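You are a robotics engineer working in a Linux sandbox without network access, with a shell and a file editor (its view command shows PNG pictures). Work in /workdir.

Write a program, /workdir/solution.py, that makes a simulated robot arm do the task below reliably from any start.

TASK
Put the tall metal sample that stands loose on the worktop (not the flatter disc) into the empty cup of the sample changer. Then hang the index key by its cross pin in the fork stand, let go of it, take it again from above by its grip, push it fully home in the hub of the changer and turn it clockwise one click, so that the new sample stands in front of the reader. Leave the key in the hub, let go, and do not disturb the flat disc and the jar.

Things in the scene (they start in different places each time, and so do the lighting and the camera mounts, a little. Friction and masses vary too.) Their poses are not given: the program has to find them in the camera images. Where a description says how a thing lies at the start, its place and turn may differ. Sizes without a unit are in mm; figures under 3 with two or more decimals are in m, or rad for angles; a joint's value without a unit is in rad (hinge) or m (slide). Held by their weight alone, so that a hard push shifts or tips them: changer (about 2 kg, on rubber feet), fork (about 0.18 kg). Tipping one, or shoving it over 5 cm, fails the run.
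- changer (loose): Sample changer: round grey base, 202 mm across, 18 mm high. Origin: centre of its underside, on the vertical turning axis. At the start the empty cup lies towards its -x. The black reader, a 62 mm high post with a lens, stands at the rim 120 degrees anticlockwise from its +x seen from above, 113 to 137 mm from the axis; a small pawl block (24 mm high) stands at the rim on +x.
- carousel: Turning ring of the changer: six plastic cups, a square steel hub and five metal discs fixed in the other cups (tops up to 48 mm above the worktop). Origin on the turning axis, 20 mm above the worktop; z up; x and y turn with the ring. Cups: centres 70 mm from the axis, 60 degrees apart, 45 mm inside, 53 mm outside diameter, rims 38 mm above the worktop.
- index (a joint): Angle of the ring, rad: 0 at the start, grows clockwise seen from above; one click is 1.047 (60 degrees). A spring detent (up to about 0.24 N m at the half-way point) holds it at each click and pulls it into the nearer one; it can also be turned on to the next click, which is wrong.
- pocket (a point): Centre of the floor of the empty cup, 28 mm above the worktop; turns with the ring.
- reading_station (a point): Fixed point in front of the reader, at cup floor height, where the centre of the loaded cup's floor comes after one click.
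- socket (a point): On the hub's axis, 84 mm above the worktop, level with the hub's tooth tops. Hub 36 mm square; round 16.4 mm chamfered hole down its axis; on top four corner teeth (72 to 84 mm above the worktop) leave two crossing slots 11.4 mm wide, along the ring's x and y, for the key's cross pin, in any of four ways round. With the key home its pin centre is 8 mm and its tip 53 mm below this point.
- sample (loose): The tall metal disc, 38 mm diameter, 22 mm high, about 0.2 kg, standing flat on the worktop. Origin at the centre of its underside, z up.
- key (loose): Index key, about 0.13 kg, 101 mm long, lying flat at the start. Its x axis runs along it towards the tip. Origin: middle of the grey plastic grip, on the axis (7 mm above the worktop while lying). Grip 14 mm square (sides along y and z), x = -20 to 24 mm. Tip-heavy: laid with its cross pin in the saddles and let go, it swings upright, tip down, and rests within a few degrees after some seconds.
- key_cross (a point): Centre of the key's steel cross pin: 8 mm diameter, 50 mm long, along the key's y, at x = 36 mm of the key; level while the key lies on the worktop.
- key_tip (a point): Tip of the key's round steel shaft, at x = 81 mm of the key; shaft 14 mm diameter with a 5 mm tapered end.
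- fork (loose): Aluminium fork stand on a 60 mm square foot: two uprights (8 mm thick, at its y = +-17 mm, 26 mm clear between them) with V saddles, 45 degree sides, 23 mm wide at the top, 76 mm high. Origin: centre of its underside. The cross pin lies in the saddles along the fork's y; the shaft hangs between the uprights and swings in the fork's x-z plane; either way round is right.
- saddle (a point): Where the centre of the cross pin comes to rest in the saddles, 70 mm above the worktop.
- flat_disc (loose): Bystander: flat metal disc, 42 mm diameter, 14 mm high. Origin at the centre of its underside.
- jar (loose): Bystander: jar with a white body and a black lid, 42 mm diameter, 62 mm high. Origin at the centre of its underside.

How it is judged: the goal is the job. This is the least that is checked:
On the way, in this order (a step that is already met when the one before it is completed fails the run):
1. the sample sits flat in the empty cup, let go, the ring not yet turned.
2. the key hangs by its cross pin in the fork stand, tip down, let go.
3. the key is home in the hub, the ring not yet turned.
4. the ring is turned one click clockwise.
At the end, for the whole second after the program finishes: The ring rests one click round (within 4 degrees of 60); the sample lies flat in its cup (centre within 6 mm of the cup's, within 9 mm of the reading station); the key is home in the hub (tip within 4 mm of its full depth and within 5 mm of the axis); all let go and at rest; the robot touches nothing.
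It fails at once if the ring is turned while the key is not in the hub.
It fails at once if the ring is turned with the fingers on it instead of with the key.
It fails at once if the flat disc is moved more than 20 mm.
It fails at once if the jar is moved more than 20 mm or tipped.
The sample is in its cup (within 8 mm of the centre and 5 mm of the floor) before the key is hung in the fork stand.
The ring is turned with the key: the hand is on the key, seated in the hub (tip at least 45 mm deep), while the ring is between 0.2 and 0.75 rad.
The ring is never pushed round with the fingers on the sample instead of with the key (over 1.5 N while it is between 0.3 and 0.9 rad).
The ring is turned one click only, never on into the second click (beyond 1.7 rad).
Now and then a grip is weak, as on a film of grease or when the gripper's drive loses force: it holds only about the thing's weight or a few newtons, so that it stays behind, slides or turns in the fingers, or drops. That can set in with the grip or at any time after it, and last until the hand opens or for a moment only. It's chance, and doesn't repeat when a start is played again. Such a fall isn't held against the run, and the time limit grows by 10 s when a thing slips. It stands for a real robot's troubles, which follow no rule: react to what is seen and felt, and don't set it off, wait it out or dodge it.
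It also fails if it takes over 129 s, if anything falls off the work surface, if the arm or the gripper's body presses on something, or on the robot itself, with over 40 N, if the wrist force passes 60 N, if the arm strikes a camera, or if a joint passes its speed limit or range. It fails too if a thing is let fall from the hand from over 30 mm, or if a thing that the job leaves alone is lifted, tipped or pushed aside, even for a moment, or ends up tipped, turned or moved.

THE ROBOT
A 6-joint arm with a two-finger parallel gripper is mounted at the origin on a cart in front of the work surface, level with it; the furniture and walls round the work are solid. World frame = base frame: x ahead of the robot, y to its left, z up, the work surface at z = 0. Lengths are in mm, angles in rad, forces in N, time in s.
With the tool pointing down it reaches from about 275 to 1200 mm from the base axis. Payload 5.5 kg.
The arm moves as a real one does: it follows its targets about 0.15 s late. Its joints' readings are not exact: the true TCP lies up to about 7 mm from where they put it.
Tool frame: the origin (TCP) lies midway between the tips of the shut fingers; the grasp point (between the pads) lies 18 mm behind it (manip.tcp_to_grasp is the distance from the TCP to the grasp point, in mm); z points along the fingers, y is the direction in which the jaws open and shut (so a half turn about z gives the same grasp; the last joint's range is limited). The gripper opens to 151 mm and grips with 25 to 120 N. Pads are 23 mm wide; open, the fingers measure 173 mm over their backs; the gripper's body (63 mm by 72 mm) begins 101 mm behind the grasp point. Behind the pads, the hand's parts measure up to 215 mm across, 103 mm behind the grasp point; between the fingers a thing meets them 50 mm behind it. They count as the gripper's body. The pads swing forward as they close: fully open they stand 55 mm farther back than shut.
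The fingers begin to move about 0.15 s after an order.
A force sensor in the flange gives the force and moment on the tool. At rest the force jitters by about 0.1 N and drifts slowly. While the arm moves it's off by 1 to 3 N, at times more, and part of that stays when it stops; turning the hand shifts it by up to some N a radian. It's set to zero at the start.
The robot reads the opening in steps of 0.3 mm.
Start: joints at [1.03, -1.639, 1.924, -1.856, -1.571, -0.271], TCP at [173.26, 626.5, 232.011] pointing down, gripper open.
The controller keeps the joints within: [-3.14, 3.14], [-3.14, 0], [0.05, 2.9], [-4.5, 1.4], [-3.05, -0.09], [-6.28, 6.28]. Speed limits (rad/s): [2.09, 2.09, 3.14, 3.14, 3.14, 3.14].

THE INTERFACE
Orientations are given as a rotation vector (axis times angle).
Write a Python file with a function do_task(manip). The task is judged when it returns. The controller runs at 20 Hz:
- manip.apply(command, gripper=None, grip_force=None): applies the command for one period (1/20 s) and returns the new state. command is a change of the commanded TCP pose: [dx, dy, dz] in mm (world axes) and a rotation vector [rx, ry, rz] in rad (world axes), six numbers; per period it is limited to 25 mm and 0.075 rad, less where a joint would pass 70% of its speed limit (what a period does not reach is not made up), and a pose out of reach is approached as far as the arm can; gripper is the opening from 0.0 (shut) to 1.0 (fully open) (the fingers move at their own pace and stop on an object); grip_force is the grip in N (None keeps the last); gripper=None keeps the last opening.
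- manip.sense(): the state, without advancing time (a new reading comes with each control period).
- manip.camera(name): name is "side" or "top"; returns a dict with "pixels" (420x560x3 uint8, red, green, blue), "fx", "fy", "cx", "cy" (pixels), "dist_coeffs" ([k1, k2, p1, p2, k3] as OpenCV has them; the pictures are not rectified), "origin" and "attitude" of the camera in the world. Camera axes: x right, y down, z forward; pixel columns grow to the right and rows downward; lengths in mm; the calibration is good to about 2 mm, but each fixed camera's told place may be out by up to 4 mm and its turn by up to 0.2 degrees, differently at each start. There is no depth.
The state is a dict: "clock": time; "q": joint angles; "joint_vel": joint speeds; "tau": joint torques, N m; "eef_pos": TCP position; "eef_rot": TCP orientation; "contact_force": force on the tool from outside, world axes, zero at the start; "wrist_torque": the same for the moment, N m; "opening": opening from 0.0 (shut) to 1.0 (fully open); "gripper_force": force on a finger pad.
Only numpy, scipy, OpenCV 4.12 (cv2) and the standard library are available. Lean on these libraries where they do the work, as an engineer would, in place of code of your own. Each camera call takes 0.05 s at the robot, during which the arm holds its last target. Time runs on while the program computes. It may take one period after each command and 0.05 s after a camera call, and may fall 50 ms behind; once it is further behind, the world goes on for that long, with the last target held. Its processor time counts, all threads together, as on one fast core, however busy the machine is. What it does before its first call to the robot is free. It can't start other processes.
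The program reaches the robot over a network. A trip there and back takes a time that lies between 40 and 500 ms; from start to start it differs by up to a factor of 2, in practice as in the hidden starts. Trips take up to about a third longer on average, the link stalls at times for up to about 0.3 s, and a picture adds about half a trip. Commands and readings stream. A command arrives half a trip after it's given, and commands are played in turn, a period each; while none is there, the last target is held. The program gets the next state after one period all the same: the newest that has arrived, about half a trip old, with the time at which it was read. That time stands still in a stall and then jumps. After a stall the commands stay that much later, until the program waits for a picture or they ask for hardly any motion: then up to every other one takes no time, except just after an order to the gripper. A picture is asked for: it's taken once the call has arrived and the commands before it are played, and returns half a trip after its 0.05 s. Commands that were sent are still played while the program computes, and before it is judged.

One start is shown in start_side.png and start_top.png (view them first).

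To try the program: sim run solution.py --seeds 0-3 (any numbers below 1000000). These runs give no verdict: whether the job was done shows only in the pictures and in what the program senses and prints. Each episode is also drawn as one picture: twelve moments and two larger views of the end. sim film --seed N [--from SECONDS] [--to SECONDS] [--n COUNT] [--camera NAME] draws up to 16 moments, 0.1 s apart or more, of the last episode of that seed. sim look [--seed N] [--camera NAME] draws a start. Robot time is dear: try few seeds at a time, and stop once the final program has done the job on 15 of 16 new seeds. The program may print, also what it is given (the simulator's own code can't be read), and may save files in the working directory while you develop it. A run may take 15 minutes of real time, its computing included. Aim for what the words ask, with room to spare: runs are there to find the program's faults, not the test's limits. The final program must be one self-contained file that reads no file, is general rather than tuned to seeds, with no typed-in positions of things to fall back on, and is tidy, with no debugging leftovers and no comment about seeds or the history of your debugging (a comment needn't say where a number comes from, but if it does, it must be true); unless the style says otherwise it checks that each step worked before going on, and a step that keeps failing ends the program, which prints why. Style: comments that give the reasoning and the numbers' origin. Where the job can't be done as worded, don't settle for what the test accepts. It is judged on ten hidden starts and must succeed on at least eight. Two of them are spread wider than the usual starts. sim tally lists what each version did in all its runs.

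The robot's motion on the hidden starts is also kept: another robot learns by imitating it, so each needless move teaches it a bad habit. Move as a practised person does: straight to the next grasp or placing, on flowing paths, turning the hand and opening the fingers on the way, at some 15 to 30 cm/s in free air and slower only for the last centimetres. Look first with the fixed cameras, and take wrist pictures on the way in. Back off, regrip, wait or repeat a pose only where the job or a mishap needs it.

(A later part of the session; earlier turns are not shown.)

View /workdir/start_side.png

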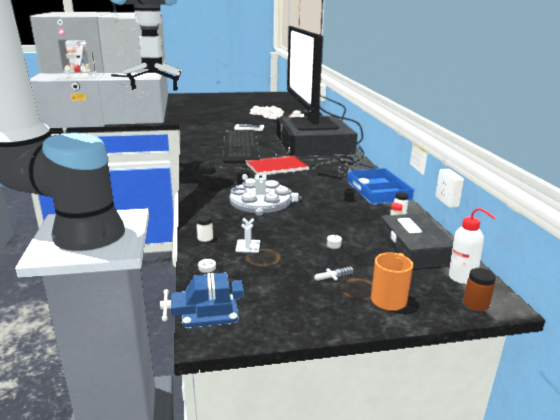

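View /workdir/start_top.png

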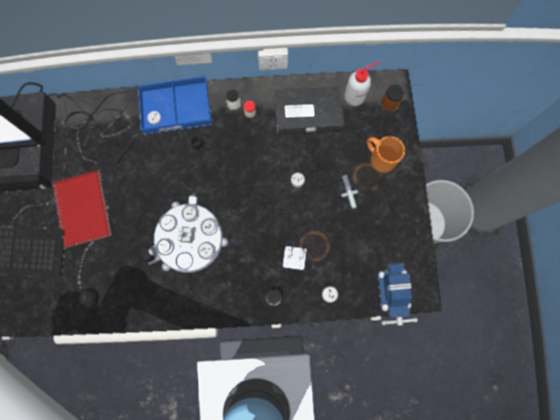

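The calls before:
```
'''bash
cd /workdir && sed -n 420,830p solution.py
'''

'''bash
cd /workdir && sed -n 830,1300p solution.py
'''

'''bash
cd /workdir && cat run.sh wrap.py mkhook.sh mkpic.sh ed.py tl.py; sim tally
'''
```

```text
    return [pose(spot) for spot in spots if np.linalg.norm(known - spot[:2], axis=1).min() > 33]


def coloured_clutter(top, bodies):
    """Points on the strongly coloured things (vice, mug, tray), taken as 100 mm high."""
    vivid = (top.brightest - top.grey > 45) & ~top.cover(bodies)
    v, u = np.nonzero(cv2.morphologyEx(np.uint8(vivid), cv2.MORPH_OPEN, np.ones((5, 5)))[::3, ::3])
    return top.at_height(np.c_[u, v] * 3, 50) + 50 * Z


# --------------------------------------------------------------- calibration

# Link lengths of a UR10e (Denavit-Hartenberg d, a, alpha), which reproduce the
# reported TCP to 0.5 mm with a tool 282.3 mm long.
LINKS = ((180.7, 0, np.pi / 2), (0, -612.7, 0), (0, -571.55, 0),
         (174.15, 0, np.pi / 2), (119.85, 0, -np.pi / 2), (116.55 + 282.3, 0, 0))
# This arm's joint zero errors (mrad), from marker pictures and touches on the
# worktop. They are only the first guess: every look at the wrist revises them.
JOINT_ZEROS = (8.1, 2.3, 2.6, 1.0, -3.7, 0)
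# Seen from above, bright tops and dim walls make a thing's fit act as if it
# stood higher or lower by this much; found by comparing the two cameras.
SEEN_HIGH = {'changer': -3.0, 'fork': -2.5, 'sample': 3.4, 'disc': 2.5, 'key': -1.0}


def joints_for(position, yaw):
    """Inverse kinematics for the tool pointing down, elbow up."""
    (base, *_), (_, upper, _), (_, fore, _), (offset, *_), (wrist, *_), (tool, *_) = LINKS
    radius = np.hypot(*position[:2])
    q1 = np.arctan2(position[1], position[0]) - np.arcsin(offset / radius)
    out, up = np.sqrt(radius ** 2 - offset ** 2) - wrist, position[2] + tool - base
    q3 = np.arccos(np.clip((out ** 2 + up ** 2 - upper ** 2 - fore ** 2) / (2 * upper * fore), -1, 1))
    q2 = -np.arctan2(up, out) - np.arctan2(-fore * np.sin(q3), -upper - fore * np.cos(q3))
    return np.array([q1, q2, q3, -np.pi / 2 - q2 - q3, -np.pi / 2, q1 - yaw])


def joint_slopes(q, point):
    """Shift of a point on the hand, and turn of the hand, per mrad of each joint."""
    T, axes, origins = pose(rotvec=Z * np.pi), [], []
    for angle, (d, a, alpha) in zip(q, LINKS):
        axes.append(T[:3, 2])
        origins.append(T[:3, 3])
        T = T @ pose(d * Z, angle * Z) @ pose(a * X, alpha * X)
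    return np.cross(axes, point - np.array(origins)).T / 1000, np.transpose(axes) / 1000


class Calibration:
    """Linear least squares for the small errors: six joint zeros, a shift and a
    turn for each camera, and x, y for each thing on the worktop."""
    CAMERA = {'top': 6, 'side': 12}

    def __init__(self):
        self.prior = np.r_[JOINT_ZEROS, np.zeros(12 + 2 * len(SHAPES))]
        # Camera spreads are about half the task sheet's bounds (4 mm, 3.5 mrad).
        self.spread = np.r_[[1.5] * 6, ([2.0] * 3 + [1.6] * 3) * 2, [100] * 2 * len(SHAPES)]
        self.errors, self.rows = self.prior, []

    @staticmethod
    def columns(name):
        i = 18 + 2 * list(SHAPES).index(name)
        return slice(i, i + 2)

    def sighting(self, picture, point, pixel, columns, slopes):
        """A point, nominally here and moved by slopes times the errors in
        columns, was seen at pixel."""
        G, first = picture.slope(point), self.CAMERA[picture.name]
        row = np.zeros((2, len(self.prior)))
        row[:, first:first + 3] = -G
        row[:, first + 3:first + 6] = -G @ np.cross(np.eye(3), point - picture.told[:3, 3]).T / 1000
        row[:, columns] = G @ slopes
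        self.rows.append(np.c_[row, pixel - picture.project(point, picture.told)])
        data = np.concatenate(self.rows) / 0.13  # px, the scatter of a good fit
        A, b, weight = data[:, :-1], data[:, -1], 1
        for _ in range(4):  # reweighted, so that a bad fit counts for little
            self.errors = np.linalg.solve((A.T * weight) @ A + np.diag(self.spread ** -2),
                                          (A.T * weight) @ b + self.prior / self.spread ** 2)
            weight = 1 / (1 + ((A @ self.errors - b) / 2.5) ** 2)

    def aim(self, picture):
        """Give a picture the camera's corrected pose."""
        error, eye = self.errors[self.CAMERA[picture.name]:], picture.told[:3, 3]
        picture.pose = pose(error[:3]) @ spun(picture.told, eye, error[3:6] / 1000)
        return picture

    def arm_error(self, q, point):
        return [slopes @ self.errors[:6] for slopes in joint_slopes(q, point)]

    def true_tool(self, state):
        shift, twist = self.arm_error(state['q'], state['eef_pos'])
        return pose(shift) @ spun(pose(state['eef_pos'], state['eef_rot']), state['eef_pos'], twist)


# -------------------------------------------------------------------- motion

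PERIOD, STROKE = 0.05, 151
FAST, RISE, NEAR = 280, 180, 45  # mm/s across, up or down, and for the last centimetre
TURN_RATE = 1.2  # rad/s; with the base's own rate this keeps the last joint under 70 %


def place_at(position, yaw):
    """A place of the tool: position, tilt from straight down about world x and y,
    and the yaw of its x axis, across which the jaws close. Only commands are
    tilted, to make up for the joints' errors."""
    return np.r_[position, 0, 0, yaw]


def tool_at(place):
    return pose(place[:3], [*place[3:5], 0]) @ pose(rotvec=Z * place[5]) @ pose(rotvec=X * np.pi)


def flat_on_worktop(T):
    return abs(T[2, 2]) > 0.9999 and T[2, 3] < 7.01


def raised(place, by):
    return place + place_at(by * Z, 0)


def at_level(place, z):
    return raised(place, z - place[2])


class Arm:
    """Streams smooth paths. Places are true ones; the command is what the arm
    must read to be there."""

    def __init__(self, manip, calibration):
        self.manip, self.calibration = manip, calibration
        self.state = manip.sense()
        self.command = place_at(self.state['eef_pos'], self.state['q'][0] - self.state['q'][5])
        self.home = self.place
        self.gripped = None  # the opening at which a thing is held
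        self.grip_height = self.grip_force = 0
        self.resting_force = np.zeros(3)  # the reading before the last lowering
        self.readings = []  # pad force and opening while it is carried

    def correction(self, place):
        return np.concatenate(self.calibration.arm_error(joints_for(place[:3], place[5]), place[:3]))

    @property
    def place(self):
        return self.command + self.correction(self.command)

    @property
    def reported_place(self):
        """Where the arm was when the newest state was read."""
        return self.place + place_at(self.state['eef_pos'] - self.command[:3], 0)

    @property
    def opening(self):
        return self.state['opening'] * STROKE

    @property
    def lost(self):
        """A slip moves the fingers by 3 mm at most; if they close further, the thing has gone."""
        return self.gripped is not None and self.opening < max(self.gripped - 5, 1)

    @property
    def slid(self):
        """A load at rest in the fingers keeps the pad force within 0.3 N and the
        opening within a step; sliding or turning changes how the pads bear."""
        changed = len(self.readings) > 1 and (np.ptp(self.readings, axis=0) > (0.8, 0.5)).any()
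        return bool(changed or self.state['gripper_force'] < 0.85 * self.grip_force)

    def yaw_for(self, yaw, period=np.pi):
        """The nearest equivalent yaw, kept well inside the last joint's range."""
        return nearest(yaw, np.clip(self.command[5], -2, 2), period)

    def send(self, command, opening=None, force=None):
        step = Rotation.from_matrix(tool_at(command)[:3, :3] @ tool_at(self.command)[:3, :3].T).as_rotvec()
        self.state = self.manip.apply(np.r_[(command - self.command)[:3], step],
                                      gripper=None if opening is None else opening / STROKE, grip_force=force)
        self.command = command
        if self.readings or (self.gripped and self.state['eef_pos'][2] > self.grip_height + 0.7):
            self.readings.append((self.state['gripper_force'], self.opening))

    def hold(self, seconds, until=None):
        for _ in range(round(seconds / PERIOD)):
            self.send(self.command)
            if until and until():
                return True
        return False

    def move(self, legs, blend=0.45, opening=None, until=None):
        """Follow legs of (place, speed), setting the opening half way. Averaging the
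        path over blend seconds rounds its corners and eases its ends. Brakes and
        returns True if until() comes true, or raises if the load is lost."""
        knots, times = [self.command], [0]
        for place, speed in legs:
            knots.append(place - self.correction(place))
            change = knots[-1] - knots[-2]
            times.append(times[-1] + max(np.linalg.norm(change[:3]) / speed, abs(change[5]) / TURN_RATE, 1e-3))
        window = np.hanning(round(blend / PERIOD) + 2)[1:-1]
        clock = np.arange(2 - len(window), np.ceil(times[-1] / PERIOD) + len(window)) * PERIOD
        path = np.transpose([np.convolve(np.interp(clock, times, axis), window / window.sum(), 'valid')
                             for axis in np.transpose(knots)])
        for i, command in enumerate(path):
            step = command - self.command
            self.send(command, opening if i == len(path) // 2 else None)
            if self.lost or (until and until()):
                self.brake(step)
                self.check_load()
                return True
        return False

    def brake(self, step):
        """Run out sideways, but take back a descent at once: it may be onto the load."""
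        if np.linalg.norm(step[:2]) > 4:
            for share in (0.75, 0.5, 0.25):
                self.send(self.command + share * step)
        excess = self.state['eef_pos'][2] - self.command[2]
        if excess > 3:
            periods = int(excess // 15) + 1
            for _ in range(periods):
                self.send(raised(self.command, excess / periods))

    def lower(self, legs):
        """Take the load down where nothing should be in its way. Returns False if
        it slides or meets something; then the arm backs off to above that place."""
        start, self.resting_force = self.place, self.state['contact_force']
        pad_force, opening = self.state['gripper_force'], self.opening
        self.readings = []

        def amiss():
            # Moving puts the wrist force out by up to 3 N. The load brushing
            # against its seat raises the pad force, so only a fall counts.
            return (np.linalg.norm(self.state['contact_force'] - self.resting_force) > 10
                    or self.state['gripper_force'] < pad_force - 1 or abs(self.opening - opening) > 0.5)

        if not self.move(legs, blend=0.3, until=amiss):
            return True
        self.move([(at_level(self.place, min(start[2], self.place[2] + 10)), RISE)], blend=0.2)
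        return False

    def check_load(self):
        if self.lost:
            raise Mishap('the load slipped from the fingers')

    def grip(self, width, force):
        """Close on a thing of this width. A grip that stays soft is made anew."""
        least = max(width - 8, 1)  # the pads give by up to 5 mm
        for _ in range(3):
            self.send(self.command, 0, force)
            firm = self.hold(1.5, until=lambda: self.state['gripper_force'] > 0.7 * force or self.opening < least)
            if not least <= self.opening < width + 5:
                raise Mishap(f'the fingers closed to {self.opening:.0f} mm on a thing of {width} mm')
            if firm:
                self.gripped, self.grip_height, self.grip_force = min(self.opening, width), self.command[2], force
                return
            self.release(width + 10)
        raise Mishap('the grip stays soft')

    def release(self, opening):
        """Open, and see the fingers go. The states that arrive meanwhile show
        whether the load was still there at the end of the last move."""
        before = self.opening
        self.send(self.command, opening)
        self.hold(1.5, until=lambda: self.lost or self.opening > min(before + 5, opening - 2))
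        self.check_load()
        self.gripped, self.readings = None, []

    def shoot(self, *names):
        """Pictures, once the arm has caught up with its target."""
        self.hold(0.25)
        pictures = [self.calibration.aim(Picture(name, self.manip.camera(name))) for name in names]
        self.state = self.manip.sense()
        self.check_load()
        return pictures


# --------------------------------------------------------------------- scene

class Scene:
    """Where the things are, from the first two pictures and later corrections."""

    def __init__(self, calibration, top, side):
        self.calibration, self.first = calibration, {'top': top, 'side': side}
        self.nominal = rough_poses(top)

        def record(picture, name, fit, high=0):
            centre = SHAPES[name].centre
            calibration.sighting(picture, carry(self.nominal[name], centre) + high * Z,
                                 picture.project(carry(fit.pose, centre)), Calibration.columns(name), np.eye(3, 2))

        for name, shape in SHAPES.items():
            T = self.nominal[name]
            fit = top.fit(shape, T, reach=2, spin=None if shape in (SAMPLE, DISC) else Z,
                          ignore=top.cover(self.bodies(*set(SHAPES) - {name})))
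            self.nominal[name] = pose(T[:3, 3], Z * yaw_of(fit.pose))
            record(top, name, fit, SEEN_HIGH[name])
        for name, shape in SHAPES.items():  # the changer first: it is found from farthest off
            options = dict(reach=6 if shape is CHANGER else 2,
                           ignore=calibration.aim(side).cover(self.bodies(*set(SHAPES) - {name})))
            # From above, the fork's square foot leaves two ways for its uprights to stand.
            ways = [pose(), pose(rotvec=Z * np.pi / 2)] if shape is FORK else [pose()]
            fit, way = max(((side.fit(shape, self.where(name) @ way, **options), way) for way in ways),
                           key=lambda pair: pair[0].gain)
            self.nominal[name] = self.nominal[name] @ way
            if fit.match > (0.7 if shape in (KEY, CHANGER) else 0.9):  # else it is partly hidden
                record(side, name, fit)
        self.jars = find_jars(calibration.aim(top), calibration.aim(side), self.bodies(*SHAPES))
        self.clutter = coloured_clutter(top, self.bodies(*SHAPES))
        self.at_first = dict(zip(SHAPES, self.bodies(*SHAPES)))
        self.moved = set()

    def where(self, name):
        return pose([*self.calibration.errors[Calibration.columns(name)], 0]) @ self.nominal[name]

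    def put(self, name, T):
        self.nominal[name] = pose([*-self.calibration.errors[Calibration.columns(name)], 0]) @ T
        self.moved.add(name)

    def bodies(self, *names):
        return [(SHAPES[name].solids, self.where(name)) for name in names]

    def background(self, camera):
        """A camera's first picture, with worktop in place of the things that have been moved."""
        first = self.calibration.aim(self.first[camera])
        gone = first.cover([self.at_first[name] for name in self.moved], 3)
        gone &= ~first.cover([self.at_first[name] for name in set(SHAPES) - self.moved], 0)
        return np.where(gone, np.median(first.grey[first.cover([self.at_first['key']], 12)]), first.grey)

    def obstacles(self, without=None):
        """Points on everything that stands on the worktop."""
        points = [carry(self.where(name), SHAPES[name].skin) for name in SHAPES if name != without]
        extras = [rod(20, (0, 62), centre=polar(125, 120))[1],  # the reader, and the fixed discs at their highest
                  *[rod(21, (0, 48), centre=polar(70, a))[1] for a in (0, 60, 120, 240, 300)]]
        return np.concatenate([*points, carry(self.where('changer'), np.concatenate(extras)),
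                               *[carry(T, JAR.corners) for T in self.jars], self.clutter])

    def hanging_key(self, angle=0):
        fork = self.where('fork')
        return spun(fork @ pose((0, 0, 106), Y * np.pi / 2), carry(fork, SADDLE), fork[:3, 1] * angle)

    def seated_key(self):
        return self.where('changer') @ pose((0, 0, 112), Y * np.pi / 2)

    def follow_stands(self, top):
        """Allow for a falling thing having shoved the fork or the changer."""
        for name in ('changer', 'fork'):
            shape, high = SHAPES[name], SEEN_HIGH[name]
            before, now = (picture.fit(shape, self.where(name), reach=reach, spin=Z, rounds=5) for picture, reach
                           in ((self.calibration.aim(self.first['top']), 0), (top, 8)))
            shift = top.project(carry(now.pose, shape.centre)) - top.project(carry(before.pose, shape.centre))
            if now.match < 0.8:
                raise Failure(f'the {name} no longer stands as it did')
            if np.linalg.norm(shift) > 0.5 or name in self.moved:
                centre = top.at_height(top.project(carry(now.pose, shape.centre)), shape.centre[2] + high)[0]
                self.put(name, pose([*centre[:2], 0], Z * yaw_of(now.pose)))

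    def find_fallen(self, name, top, side, near, seats):
        """Pose of the sample or the key, fallen within 400 mm of near. Many poses are
        ranked by how much of the thing lies on changed pixels in both pictures;
        the best are fitted to the two in turn. They compete with seats, the
        (pose, body hiding part of it, weight) in which it may have stayed or landed."""
        shape, lying = SHAPES[name], {'sample': 11, 'key': 7}[name]
        views, changed = [], []
        for picture in (top, side):
            behind, ignore = self.background(picture.name), picture.cover(self.bodies(*self.moved - {name}))
            views.append((picture, dict(behind=behind, ignore=ignore)))
            changed.append(np.float32(np.clip(np.abs(picture.grey - behind) / 50, 0, 1) * ~ignore))
        pixels = np.argwhere(cv2.blur(changed[0], (3, 3)) > 0.6)[:, ::-1]
        if len(pixels):
            pixels = pixels[np.linalg.norm(top.at_height(pixels, 20)[:, :2] - near[:2], axis=1) < 400]
        if not len(pixels):
            raise Failure(f'the fallen {name} is nowhere to be seen')
        pixels = pixels[::1 + len(pixels) // 150]
        centres = np.concatenate([top.at_height(pixels, lying + z) for z in range(0, 71, 10)])
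        if shape is KEY:
            probes = np.array([(x, 0, 0) for x in range(-54, 45, 12)] + [(0, y, 0) for y in (-22, -13, 13, 22)])
            pitches = (0, -0.25, 0.25, -0.6, 0.6)
        else:
            probes, pitches = np.concatenate(rod(17, (-9, 9), sides=6)), (0, 0.3, np.pi / 2)
        turns = np.array([turn(Z * a) @ turn(Y * p) for p in pitches for a in np.radians(range(0, 360, 15))])
        spots = np.float32(centres[:, None, None] + np.einsum('tij,pj->tpi', turns, probes))
        score = sum(picture.sample(spots.reshape(len(centres), -1, 3), image).reshape(spots.shape[:3]).mean(2)
                    for image, picture in zip(changed, (top, side)))

        def start(scores):
            i, j = np.unravel_index(scores.argmax(), scores.shape)
            return pose(centres[i], Rotation.from_matrix(turns[j]).as_rotvec()) @ pose(-shape.centre)

        def gain(T, hidden_by=()):
            return sum(picture.fit(shape, T, shift=False, rounds=1, behind=options['behind'],
                                   ignore=options['ignore'] | picture.cover(hidden_by if picture is side else (), 0)).gain
                       for picture, options in views)

        def on_worktop(T):
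            fit = top.fit(shape, T, reach=2, spin=Z if shape is KEY else None, rounds=6, **views[0][1])
            centre = top.at_height(top.project(carry(fit.pose, shape.centre)), lying + SEEN_HIGH[name])[0]
            return pose([*centre[:2], lying], Z * yaw_of(fit.pose)) @ pose(-shape.centre)

        def anyhow(T):
            for _ in range(4):
                T = top.fit(shape, T, spin=Z, rounds=2, **views[0][1]).pose
                for axis in (1, 0):
                    T = side.fit(shape, T, spin=T[:3, axis], rounds=1, **views[1][1]).pose
            return T

        flat = start(score[:len(pixels), :24])
        end_for_end = spun(flat, carry(flat, shape.centre - 5.5 * X), Z * np.pi)
        flat = max(map(on_worktop, (flat, end_for_end)), key=gain)
        # The best start for each pitch, the other pitches' scores set to zero.
        starts = [start(score * (np.arange(len(turns)) // 24 == k)) for k in range(len(pitches))]
        free = max(map(anyhow, starts), key=gain)
        # The free fit is marked down, as it has the most freedoms to gain with.
        choices = [(0.85 * gain(free), free), (gain(flat), flat)] + [(w * gain(T, [body]), T) for T, body, w in seats]
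        return max(choices, key=lambda choice: choice[0])[1]

    def ring_turned(self, top):
        """Whether the marks on the fixed discs have moved on by a click since the first picture."""
        patch = np.array([(x, y, 44) for x in range(-12, 13, 2) for y in range(-12, 13, 2) if np.hypot(x, y) < 13])
```

```text
        patch = np.array([(x, y, 44) for x in range(-12, 13, 2) for y in range(-12, 13, 2) if np.hypot(x, y) < 13])
        discs = np.array([patch + (*polar(70, a), 0) for a in (0, 60, 120, 240, 300)])
        before = self.calibration.aim(self.first['top']).sample(carry(self.at_first['changer'][1], discs))

        def likeness(angle):
            now = top.sample(carry(self.where('changer') @ pose(rotvec=-Z * angle), discs))
            return np.mean([np.corrcoef(a, b)[0, 1] for a, b in zip(before, now)])

        # Unturned discs look just as before; turned ones are lit and seen a little differently.
        return likeness(np.pi / 3) + 0.25 > likeness(0)


# ------------------------------------------------------------------- the job

class Grasp(NamedTuple):
    place: np.ndarray
    opening: float
    width: float
    drawback: float  # in mm of room that another grasp may lack and still be preferred


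class Job:
    """Each step returns the next one; after a mishap its mend does."""

    def __init__(self, manip):
        self.calibration = Calibration()
        self.arm = Arm(manip, self.calibration)
        self.scene = Scene(self.calibration, *(Picture(name, manip.camera(name)) for name in ('top', 'side')))
        self.key_was_hung = self.key_was_home = False

    def run(self):
        mends = {self.load_sample: self.find_sample, self.hang_key: self.find_key,
                 self.seat_key: self.find_key, self.turn_ring: self.find_key}
        step, mishaps = self.load_sample, []
        while step:
            try:
                step = step()
            except Mishap as mishap:
                print(f"{self.arm.state['clock']:.1f} s, {step.__name__}: {mishap}")
                mishaps.append(step)
                if mishaps.count(step) > 4:
                    raise Failure(f'{step.__name__} keeps failing: {mishap}') from None
                step = mends[step]()

    # ---- seeing

    def look(self, *names):
        """Take pictures and use the wrist in them to improve the calibration."""
        pictures = self.arm.shoot(*names)
        state = self.arm.state
        for picture in pictures:
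            T = self.calibration.true_tool(state)
            self.calibration.aim(picture)
            if picture.name == 'side':
                local = HAND.centre
                fit = picture.fit(HAND, T, reach=5, behind=self.scene.first['side'].grey, rounds=3)
                pixel = picture.project(carry(fit.pose, local)) if fit.match > 0.8 else None
            else:
                # The cap sits before the last joint, so it does not turn with the hand.
                cap = carry(pose(rotvec=-Z * state['q'][5]) @ pose(rotvec=X * np.pi), CAP)
                local, shift = cap.mean(0), picture.cap_shift(carry(T, cap))
                pixel = None if shift is None else picture.project(carry(T, local)) + shift
            if pixel is not None:
                point = carry(pose(state['eef_pos'], state['eef_rot']), local)
                self.calibration.sighting(picture, point, pixel, slice(0, 6), joint_slopes(state['q'], point)[0])
        return [self.calibration.aim(picture) for picture in pictures]

    def see_held(self, side, shape, held, slides, pivots, slid):
        """Check held, a thing's pose in the tool frame, against a side picture. It
        may have gone down between the pads by slides, and turned there by pivots.
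        Half hidden and in the hand's shadow it fits to 2 or 3 mm only, so held
        stands unless a slip was felt or the picture clearly shows one."""
        tool = self.calibration.true_tool(self.arm.state)
        hidden = side.cover([(fingers(self.arm.opening), tool), (HUB[:1], self.scene.where('changer'))], 1)
        options = dict(behind=self.scene.background('side'), ignore=hidden, shift=False, rounds=1)

        def slipped(change):
            return pose((change[0], 0, change[1])) @ spun(held, -7 * Z, Y * change[2])

        @functools.cache
        def gain(change):
            return side.fit(shape, tool @ slipped(change), **options).gain

        best = max(((0, z, a) for z in slides for a in pivots), key=gain)
        steps = np.diag([2, 1.5, 0.06]) if len(pivots) > 1 else [np.array([0, 1.5, 0])]
        for scale in (1, 1, 1, 0.5):
            trials = [tuple(best + way * scale * step) for step in steps for way in (0, -1, 1)]
            best = max((trial for trial in trials if trial[1] >= 0), key=gain)  # nothing slides upwards
        # Missing a slide would ram the load into its seat; a key that is level, though,
        # gives way by pivoting, and there a false alarm would do more harm.
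        clearly = 3 if len(pivots) > 1 else 1.25
        return slipped(best) if slid or gain(best) > clearly * max(gain((0, 0, 0)), 0) + 6 else held

    # ---- planning

    def route(self, goal, load=None, below=0, radius=55):
        """Legs up, across and down to goal. The load may hang down by below and
        reaches out to radius; the way across clears what stands near it."""
        start, points = self.arm.place, self.scene.obstacles(load)
        way = (goal - start)[:2]
        along = np.clip((points[:, :2] - start[:2]) @ way / max(way @ way, 1), 0, 1)
        near = np.linalg.norm(points[:, :2] - start[:2] - along[:, None] * way, axis=1) < radius
        # Blending cuts 20 mm off a corner. The least level clears even a hidden jar.
        level = max(points[near, 2].max(initial=48) + below + 25, goal[2])
        legs = [(at_level(start, level), RISE)] if start[2] < level else []
        middle = (start + at_level(goal, level)) / 2
        if np.hypot(*middle[:2]) < 380:  # keep out from the base, whose joint would race
            legs.append((np.r_[380 * unit(middle[:2]), max(middle[2], level), middle[3:]], FAST))
        return legs + [(at_level(goal, level), FAST), (goal, RISE)]

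    def room(self, points, place, opening):
        """Least distance, up to 12 mm, from the open fingers to the points. From
        30 mm above the tips the fingers flare out to their links."""
        local = carry(np.linalg.inv(tool_at(place)), points)
        above = -local[:, 2] - pad_setback(opening)
        half = np.c_[np.interp(above, (38, 45), (11.5, 27)), opening / 2 + np.interp(above, (28, 45), (11.5, 36))]
        gaps = np.linalg.norm((np.abs(local[:, :2]) - half).clip(0), axis=1)
        return gaps[above > -1].min(initial=12)

    def choose(self, name, grasps):
        """The grasp with the best balance of room and drawback."""
        points = self.scene.obstacles(name)
        points = points[np.linalg.norm((points - self.scene.where(name)[:3, 3])[:, :2], axis=1) < 160]
        best, worth = None, -np.inf
        for grasp in sorted(grasps, key=lambda grasp: grasp.drawback):
            if 12 - grasp.drawback > worth:
                room = self.room(points, grasp.place, grasp.opening)
                if room > 2.5 and room - grasp.drawback > worth:
                    best, worth = grasp, room - grasp.drawback
        if best is None:
            raise Failure(f'there is no room for the fingers beside the {name}')
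        return best

    def pick(self, name, grasp, force):
        """Go and grip a thing. Returns a function for its pose in the tool frame,
        since later looks improve what is known of both."""
        arm = self.arm
        arm.move(self.route(raised(grasp.place, 10), name) + [(grasp.place, NEAR)], opening=grasp.opening)
        self.scene.moved.add(name)
        arm.grip(grasp.width, force)
        command = arm.command

        def held():
            T = np.linalg.inv(tool_at(command + arm.correction(command))) @ self.scene.where(name)
            centre = carry(T, SHAPES[name].centre)
            # The jaws have centred it, and righted it if it leant towards one of them.
            return pose(-centre[1] * Y) @ spun(T, centre, np.cross(T[:3, 2], T[:3, 2] * (1, 0, 1)))

        return held

    def set_down(self, name, held, legs, slides, pivots=(0,), cameras=('side',)):
        """From just above its target, look at the load and lower it along
        legs(its pose in the tool frame, whether it has slipped). Returns those two."""
        slid = self.arm.slid
        for _ in range(4):
            side = self.look(*cameras)[-1]
            gripped_at = held()
            seen = self.see_held(side, SHAPES[name], gripped_at, slides, pivots, slid or self.arm.slid)
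            slid = seen is not gripped_at
            if self.arm.lower(legs(seen, slid)):
                return seen, slid
            print(f'the {name} slid or met something on the way down; looking again')
            slid, cameras = True, ('top', 'side')
        raise Failure(f'the {name} will not go down into its place')

    # ---- the steps

    def load_sample(self):
        arm, scene = self.arm, self.scene
        T = scene.where('sample')
        yaw = arm.yaw_for(yaw_of(scene.where('changer')))  # jaws along the ring, clear of the hub
        # The cup is 10 mm deep: tips at mid-height (11.5 mm) stay above its rim.
        middle = carry(T, SAMPLE.centre) + (0.5 - pad_setback(38)) * Z
        # Best is the turn that the cup needs, with 9 mm to spare on each side.
        grasps = [Grasp(place_at(middle + up * Z, yaw + a), opening, 38, 2 * abs(a) + 2 * up + (56 - opening) / 2)
                  for a in np.linspace(-np.pi / 2, np.pi / 2, 25) for opening in (56, 46) for up in (0, 4)]
        held = self.pick('sample', self.choose('sample', grasps), 25)

        def over_pocket(held, height):
            T = tool_at(place_at((0, 0, 0), yaw)) @ held
            foot = np.r_[carry(T, SAMPLE.centre)[:2], carry(T, SAMPLE.corners)[:, 2].min()]
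            place = place_at(carry(scene.where('changer'), POCKET) + height * Z - foot, yaw)
            return at_level(place, max(place[2], 39.5 - pad_setback(38)))

        def legs(seen, slid):
            # Let go 2 mm above the floor, as 2 mm too deep would make 60 N. After a
            # slip allow for the picture's error, and for at least 6 of the 10 mm gripped.
            spare = max(3, 8 - (seen - held())[2, 3]) if slid else 2
            return [(over_pocket(seen, 16), 140), (over_pocket(seen, min(spare, 8)), 35)]

        # From 55 mm up the side camera sees it against the dark worktop, not the changer.
        arm.move(self.route(over_pocket(held(), 55), 'sample', below=10, radius=45))
        self.set_down('sample', held, legs, range(0, 10, 3), cameras=('top', 'side'))
        # Still held, below the rim and with nothing in its way: it is in the cup.
        arm.release(52)
        scene.put('sample', scene.where('changer') @ pose(POCKET))
        return self.hang_key

    def key_grasps(self):
        """Normally across the middle of the grip. A fallen key may lie so close to
        something that only its ends, or the outer end of its pin, can be had."""
        T = self.scene.where('key')
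        spots = [((x, 0, 0), 0, 14, abs(x - 2) / 6) for x in (2, 6, -4, -10, -16)]
        spots += [((x, 0, 0), 0, 14, 4) for x in (67, 73)] + [((36, y, 0), np.pi / 2, 8, 7) for y in (-22.5, 22.5)]
        grasps = []
        for spot, across, width, drawback in spots:
            for gap, depth in ((20, 4.5), (12, 4.5), (8, 4.5), (12, 2)):
                # Tips 4.5 mm below the axis hold most of it and stay 2.5 mm off the worktop.
                x, y, z = carry(T, spot)
                place = place_at((x, y, max(z - depth, 2.5)), self.arm.yaw_for(yaw_of(T) + across))
                grasps.append(Grasp(place, width + gap, width, drawback + (20 - gap) / 4 + (4.5 - depth)))
        return grasps

    def hang_key(self):
        arm, scene = self.arm, self.scene
        grasp, lay = self.choose('key', self.key_grasps()), scene.where('key')
        held = self.pick('key', grasp, 40)
        if grasp.width < 14 or not flat_on_worktop(lay):
            return self.lay_key_clear(np.linalg.inv(tool_at(arm.place)) @ lay)
        yaw = arm.yaw_for(yaw_of(scene.where('fork')))

        def over_saddle(held, height):
            pin = carry(tool_at(place_at((0, 0, 0), yaw)) @ held, PIN)
            return place_at(carry(scene.where('fork'), SADDLE) + height * Z - pin, yaw)

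        def legs(seen, slid):
            above = over_saddle(seen, 14)  # the pin just over the saddles' horns
            across = [(at_level(above, max(above[2], arm.place[2])), 100)] if slid else []
            return across + [(raised(above, 6), RISE), (above, 70), (over_saddle(seen, 1 + 2 * slid), 35)]

        # In a weak grip the key would swing its long end down. It is carried high
        # enough for that, and looked at where its pin would still clear the saddles:
        # 47 mm above them, or higher if that puts less of the pale changer behind it.
        pivots = -np.sign(carry(held(), PIN)[0]) * np.arange(0, 1.7, 0.15)
        side = scene.first['side']

        def backdrop(height):
            T = tool_at(over_saddle(held(), height))
            zone = side.cover([(KEY.solids, T @ pose(rotvec=Y * a) @ held()) for a in pivots[:4]])
            return (side.grey[zone] > PALE).mean() + height / 400

        arm.move(self.route(over_saddle(held(), min((47, 70, 95, 115), key=backdrop)), 'key', below=65, radius=90))
        self.set_down('key', held, legs, (0, 6), pivots)
        arm.release(46)  # wide enough for the grip to swing up between the fingers
        scene.put('key', scene.hanging_key())
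        return self.seat_key

    def lay_key_clear(self, held):
        """This grip will not do for the fork: put the key back where it first lay, which is clear."""
        arm, first = self.arm, self.scene.at_first['key'][1]
        yaw = arm.yaw_for(yaw_of(first) - yaw_of(tool_at(np.zeros(6)) @ held), 2 * np.pi)
        T = tool_at(place_at((0, 0, 0), yaw)) @ held
        height = max(5 - carry(T, KEY.corners)[:, 2].min(), 4)
        place = at_level(place_at(carry(first, PIN) - carry(T, PIN), yaw), height)
        arm.move(self.route(raised(place, 20), 'key', below=45, radius=90))
        arm.lower([(place, NEAR)])
        return self.find_key()

    def await_hanging(self):
        """Watch the key until it is still, and see that it is not caught askew."""
        arm, scene = self.arm, self.scene
        earlier, = self.look('side')
        zone = earlier.cover([(KEY.solids, scene.hanging_key(a)) for a in np.arange(-1, 1.1, 0.2)])
        for _ in range(25):
            side = self.calibration.aim(Picture('side', arm.manip.camera('side')))
            if (np.abs(side.grey - earlier.grey)[zone] > 20).sum() < 15:
                break
            earlier = side
        else:
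            raise Mishap('the key does not come to rest in the fork')
        # Askew, its steel shaft would stick out of the fork. Only pixels that have grown
        # brighter count, since the hand's shadow darkens others. The open fingers leave
        # room for 0.25 rad. A key that is not there at all shows when they close.
        options = dict(behind=np.minimum(scene.background('side'), side.grey), shift=False, rounds=1,
                       ignore=side.cover(scene.bodies('fork', 'sample'), 1))
        angles = np.arange(-1.6, 1.61, 0.1)
        gains = np.array([side.fit(KEY, scene.hanging_key(a), **options).gain for a in angles])
        if gains.max() > max(gains[np.abs(angles) < 0.25].max(), 0) + 35:
            raise Mishap('the key rests askew in the fork')

    def seat_key(self):
        arm, scene = self.arm, self.scene

        # Jaws across the pin set the key upright as they close. Tips at 92 mm
        # hold 34 mm of the grip, and will stay 14 mm above the hub.
        def grasp():
            return place_at(carry(scene.where('fork'), 92 * Z), yaw)

        # A quarter turn either way would do: take the one that unwinds the wrist.
        # Tips at 150 mm are clear of the swinging grip, which reaches 126 mm.
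        yaw = nearest(yaw_of(scene.where('fork')) + np.pi / 2, 0.9 * np.clip(arm.place[5], -2, 2), np.pi)
        arm.move([(at_level(arm.place, max(150, arm.place[2])), RISE), (at_level(grasp(), 150), FAST)], opening=46)
        self.await_hanging()
        arm.move([(raised(grasp(), 10), RISE), (grasp(), NEAR)])
        arm.grip(14, 25)  # the least force is ample for a key that hangs straight
        self.key_was_hung = True
        held = np.linalg.inv(tool_at(arm.place)) @ scene.hanging_key()
        yaw = arm.yaw_for(yaw_of(scene.where('changer')), np.pi / 2)

        def tip_at(held, depth):
            tip = carry(tool_at(place_at((0, 0, 0), yaw)) @ held, TIP)
            return place_at(carry(scene.where('changer'), (84 - depth) * Z) - tip, yaw)

        def legs(seen, slid):
            # Slowly into the hole's mouth, and slowly again as the pin enters its slot.
            # After a slip the key's height is less sure, and it stops further from home.
            depths = (-4, 120), (8, 30), (44, 70), (46 if slid else 51.5, 30)
            way = [(tip_at(seen, depth), speed) for depth, speed in depths]
            return [leg for leg in way[:-1] if leg[0][2] < arm.place[2]] + way[-1:]

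        arm.move(self.route(tip_at(held, -22), 'key', below=90, radius=45))
        _, slid = self.set_down('key', lambda: held, legs, range(0, 34, 3))
        scene.put('key', scene.seated_key())
        self.key_was_home = True
        # Home is 53 mm deep. A key that slides in the fingers drops there when let go.
        if slid or not self.push_home(5, arm.resting_force[2]):
            arm.release(34)
        return self.turn_ring

    def push_home(self, travel, rest):
        """Creep down until the key bottoms, and ease off. The held key yields about
        14 N/mm, so at 2.5 mm/s the late report lets the push grow to some 20 N."""
        arm = self.arm
        felt = arm.move([(raised(arm.place, -travel), 2.5)], blend=0.1,
                        until=lambda: arm.state['contact_force'][2] - rest > 3.5)
        arm.move([(raised(arm.reported_place, 0.5), NEAR)], blend=0.1)
        return felt

    def turn_ring(self):
        arm, changer = self.arm, self.scene.where('changer')
        if arm.gripped is None:
            grasp = place_at(carry(changer, 101 * Z), arm.yaw_for(yaw_of(changer), np.pi / 2))
            over_it = np.linalg.norm((grasp - arm.place)[:2]) < 3
            arm.move(([] if over_it else self.route(raised(grasp, 45))) + [(grasp, 80)], opening=34)
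            rest = arm.state['contact_force'][2]
            arm.grip(14, 25)
            if not self.push_home(14, rest):  # far enough for a pin that sat on the teeth
                raise Mishap('the key was not felt to bottom')
        arm.send(arm.command, 0, 60)  # 60 N across the 14 mm square gives 0.84 N m; the detent takes 0.24
        arm.hold(0.1)
        rest, torques = arm.state['wrist_torque'][2], []

        def pried_open():
            torques.append(arm.state['wrist_torque'][2] - rest)
            return arm.opening > 16 or arm.state['gripper_force'] < 12

        # The pin has 5 degrees of play each way in its slot. After 64 degrees the ring
        # is past 58, and the detent can draw it to 60 with the pin loose.
        if (arm.move([(arm.place - place_at((0, 0, 0), np.radians(64)), NEAR)], blend=0.7, until=pried_open)
                or arm.hold(0.45, until=pried_open)):
            raise Mishap('the key turned in the fingers')
        if max(torques) < 0.06:  # a quarter of the detent's peak
            raise Mishap('the detent was not felt')
        arm.release(40)
        arm.move([(at_level(arm.place, 175), RISE)])
        arm.hold(0.3)
        return None

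    # ---- mending

    def stand_back(self):
        """Let go and return to the start, so that the cameras see what they saw at first."""
        arm = self.arm
        was = arm.place
        arm.gripped = None
        arm.release(max(arm.opening + 16, 34))
        arm.move(self.route(at_level(arm.home, max(arm.home[2], was[2])), below=60), opening=STROKE)
        top, side = arm.shoot('top', 'side')
        self.scene.follow_stands(top)
        return top, side, was

    def stayed_behind(self, name):
        """If the fingers slid off a thing as they rose, see from the side whether it
        still lies there, which saves the way back to the start."""
        arm, scene, shape = self.arm, self.scene, SHAPES[name]
        T = scene.where(name)
        if not (arm.lost and flat_on_worktop(T) and arm.reported_place[2] < 45):
            return False
        arm.gripped = None
        arm.release(56 if shape is SAMPLE else 34)
        arm.move([(at_level(arm.place, max(arm.place[2], 80)), RISE)])
        side, = self.look('side')
        hidden = side.cover([(fingers(arm.opening), tool_at(arm.place))])
        fit = side.fit(shape, T, reach=3, spin=Z if shape is KEY else None,
                       behind=scene.background('side'), ignore=hidden)
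        before = carry(T, shape.centre)
        centre = side.at_height(side.project(carry(fit.pose, shape.centre)), before[2])[0]
        if fit.gain < max(60, 3 * fit.misfit) or np.linalg.norm(centre - before) > 10:
            return False
        scene.put(name, pose(centre, Z * yaw_of(fit.pose)) @ pose(-shape.centre))
        return True

    def find_sample(self):
        if self.stayed_behind('sample'):
            return self.load_sample
        scene, view = self.scene, self.stand_back()
        in_cup = scene.where('changer') @ pose(POCKET)
        cup_wall = [np.concatenate(rod(26.5, (0, 1)))], in_cup  # what hides its foot from the side
        T = scene.find_fallen('sample', *view, [(in_cup, cup_wall, 1.3)])
        scene.put('sample', T)
        off = carry(T, SAMPLE.centre) - carry(in_cup, SAMPLE.centre)
        if np.hypot(*off[:2]) < 4 and abs(off[2]) < 3.5:
            return self.hang_key
        if abs(T[2, 2]) < 0.7:
            raise Failure('the sample has landed on its side')
        return self.load_sample

    def find_key(self):
        arm, scene = self.arm, self.scene
        over_fork = arm.reported_place[:3] - carry(scene.where('fork'), SADDLE)
        if arm.lost and np.hypot(*over_fork[:2]) < 10 and over_fork[2] < 105:
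            arm.gripped = None  # its shaft was still between the uprights, so it will hang there again
            arm.release(46)
            return self.seat_key
        if self.stayed_behind('key'):
            return self.hang_key
        view = self.stand_back()
        hanging, seated = scene.hanging_key(), scene.seated_key()
        # A seat hides part of the key, hence the weights; and once home it can hardly get out.
        seats = [(hanging, scene.bodies('fork')[0], 1.3),
                 (seated, (HUB, scene.where('changer')), 5 if self.key_was_home else 1.3)]
        T = scene.find_fallen('key', *view, seats[:1 + self.key_was_hung])
        scene.put('key', T)
        if T is hanging:
            return self.seat_key
        if T is seated:
            return None if self.key_was_home and scene.ring_turned(view[0]) else self.turn_ring
        if abs(T[2, 0]) > 0.8:
            raise Failure('the key has landed on end')
        return self.hang_key


def do_task(manip):
    try:
        Job(manip).run()
        print('Done: the sample is loaded and the ring is one click round.')
    except Failure as failure:
        print('Stopped:', failure)
```

```text
cat solution.py wrap.py $2 > dev.py; sim run dev.py --seeds $1 > o.txt; cat o.txt
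python3 - <<'P'
import re,os
for s,h in re.findall(r'seed (\d+): [^\n]*\n(?:(?!seed \d+:).)*?ID (\d+)',open('o.txt').read(),re.S):
    if os.path.exists(f'd/r_{h}.pkl'): os.rename(f'd/r_{h}.pkl',f'd/run{s}.pkl')
P

import pickle as _pk, time as _t
np.set_printoptions(precision=2,suppress=True,linewidth=200)
_real=do_task
class _M:
    def __init__(s,m): s.m=m;s.log=[];s.pics=[];s.tcp_to_grasp=18;s.g=None;s.f=None
    def sense(s): return s.m.sense()
    def save(s): _pk.dump(dict(log=s.log,pics=s.pics),open('/workdir/d/r_%d.pkl'%s.id,'wb'))
    def apply(s,c,gripper=None,grip_force=None):
        if gripper is not None: s.g=gripper
        if grip_force is not None: s.f=grip_force
        gripper=_hook(s,gripper)
        st=s.m.apply(c,gripper=gripper,grip_force=grip_force); s.log.append(dict(st,c=np.array(c),g=s.g,f=s.f))
        if np.linalg.norm(st['contact_force'])>30 and len(s.log)%3==0: s.save()
        return st
    def camera(s,n):
        p=s.m.camera(n)
        if not s.pics: s.id=int(p['origin'][0]*1000); print('ID',s.id)
        s.pics.append((n,p,s.m.sense(),len(s.log))); return p
def _hook(s,g): return g
def do_task(m):
    w=_M(m)
    try: _real(w)
    finally: w.save()
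_run=Job.run
def _run2(j):
    _run(j); t=j.arm.state['clock']; sc=j.scene; top,side,_=j.stand_back(); C=sc.where('changer')
    patch=np.array([(x,y,44) for x in range(-12,13,2) for y in range(-12,13,2) if np.hypot(x,y)<13]);D=np.array([patch+(*polar(70,a),0) for a in (0,60,120,240,300)])
    cups=lambda a:top.fit(Shape((0,0,20),[(1,'b',rod(101,(3,18),sides=48)),(2,'p',rod(97.5,(20,28),sides=48)),*[(3,'c',rod(26.5,(28,38),centre=polar(70,k))) for k in range(0,360,60)],*[(4,'p',rod(18.5,(38,44),centre=polar(70,k))) for k in range(0,360,60)]]),C,spin=Z,rounds=8).pose
    K=sc.seated_key();opt=dict(behind=sc.background('side'),ignore=side.cover([(HUB,C)],0),shift=False,rounds=1)
    g={dz:side.fit(KEY,pose(dz*Z)@K,**opt).gain for dz in (-6,-3,0,3,6,12)}
    f=sc.first['side'];m=f.cover([sc.at_first['disc']]+[(JAR.solids,T) for T in sc.jars])&~f.cover([sc.at_first[n] for n in('key','sample','changer','fork')],4)
    print('CHECK t=%.1f turned'%t,sc.ring_turned(top),'off click %.1f deg'%np.degrees(yaw_of(cups(0))-yaw_of(C)),'key dz',max(g,key=g.get),'gain %.0f'%g[0],'bystander px',int((np.abs(side.grey-f.grey)[m]>40).sum()),'moved',sc.moved-{'key','sample'})
Job.run=_run2
cat > hook.py <<F
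def _hook(s,g):
    n,delay=$1,$2
    if g==0: s.n=getattr(s,'n',0)+1; s.t0=len(s.log)
    if getattr(s,'n',0)==n:
        k=len(s.log)-s.t0-int(delay*20)
        if k==0: print('DROP',s.log[-1]['clock']); return s.log[-1]['opening']+5/151
        if k==${3:-4} and s.g==0: return 0.
    return g
F
cat > hook.py <<F
def _hook(s,g):
    if len(s.pics)==$1:
        k=len(s.log)-s.pics[-1][3]-$2
        if k==0: print('DROP',s.log[-1]['clock']); return s.log[-1]['opening']+5/151
        if k==${3:-4} and s.g==0: return 0.
    return g
F
s=open('solution.py').read()
def rep(a,b):
    global s
    assert s.count(a)==1,(s.count(a),a)
    s=s.replace(a,b)
def between(a,b,new):
    global s
    i=s.index(a);j=s.index(b,i);s=s[:i]+new+s[j:]
def save(): open('solution.py','w').write(s)
from lib import *
import sys
d=pickle.load(open(f'd/run{sys.argv[1]}.pkl','rb'))
for s in d['log']:
    if float(sys.argv[2])<=s['clock']<=float(sys.argv[3]): print(round(s['clock'],2),s['c'][:3],s['eef_pos'],s['contact_force'],s['wrist_torque'],s['g'] and round(s['g']*151),round(s['opening']*151,1),round(s['gripper_force'],1))
versions 1-9: 39 runs
version 10, dev.py: 3 runs, on seeds 0,2-3; peak wrist force 14 N, highest fall 4 mm, largest shift of a thing to be left alone 0 mm
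version 11, dev.py: 1 runs, on seeds 5; peak wrist force 12 N, highest fall 59 mm, largest shift of a thing to be left alone 0 mm
version 12, dev.py: 1 runs, on seeds 6; peak wrist force 11 N, highest fall 112 mm, largest shift of a thing to be left alone 0 mm
version 13, dev.py: 1 runs, on seeds 7; peak wrist force 12 N, highest fall 75 mm, largest shift of a thing to be left alone 0 mm
version 14, dev.py: 1 runs, on seeds 6; peak wrist force 12 N, highest fall 122 mm, largest shift of a thing to be left alone 0 mm
version 15, dev.py: 1 runs, on seeds 7; peak wrist force 11 N, highest fall 110 mm, largest shift of a thing to be left alone 0 mm
version 16, dev.py: 1 runs, on seeds 8; peak wrist force 14 N, highest fall 4 mm, largest shift of a thing to be left alone 0 mm
version 17, dev.py: 1 runs, on seeds 9; peak wrist force 67 N, highest fall 32 mm, largest shift of a thing to be left alone 0 mm
version 18, dev.py: 1 runs, on seeds 10; peak wrist force 12 N, highest fall 123 mm, largest shift of a thing to be left alone 0 mm
version 19, dev.py: 1 runs, on seeds 11; peak wrist force 12 N, highest fall 4 mm, largest shift of a thing to be left alone 0 mm
version 20, dev.py: 1 runs, on seeds 12; peak wrist force 17 N, highest fall 4 mm, largest shift of a thing to be left alone 0 mm
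version 21, dev.py: 6 runs, on seeds 20-25; peak wrist force 17 N, highest fall 4 mm, largest shift of a thing to be left alone 0 mm
The program as it stands hasn't run.
```

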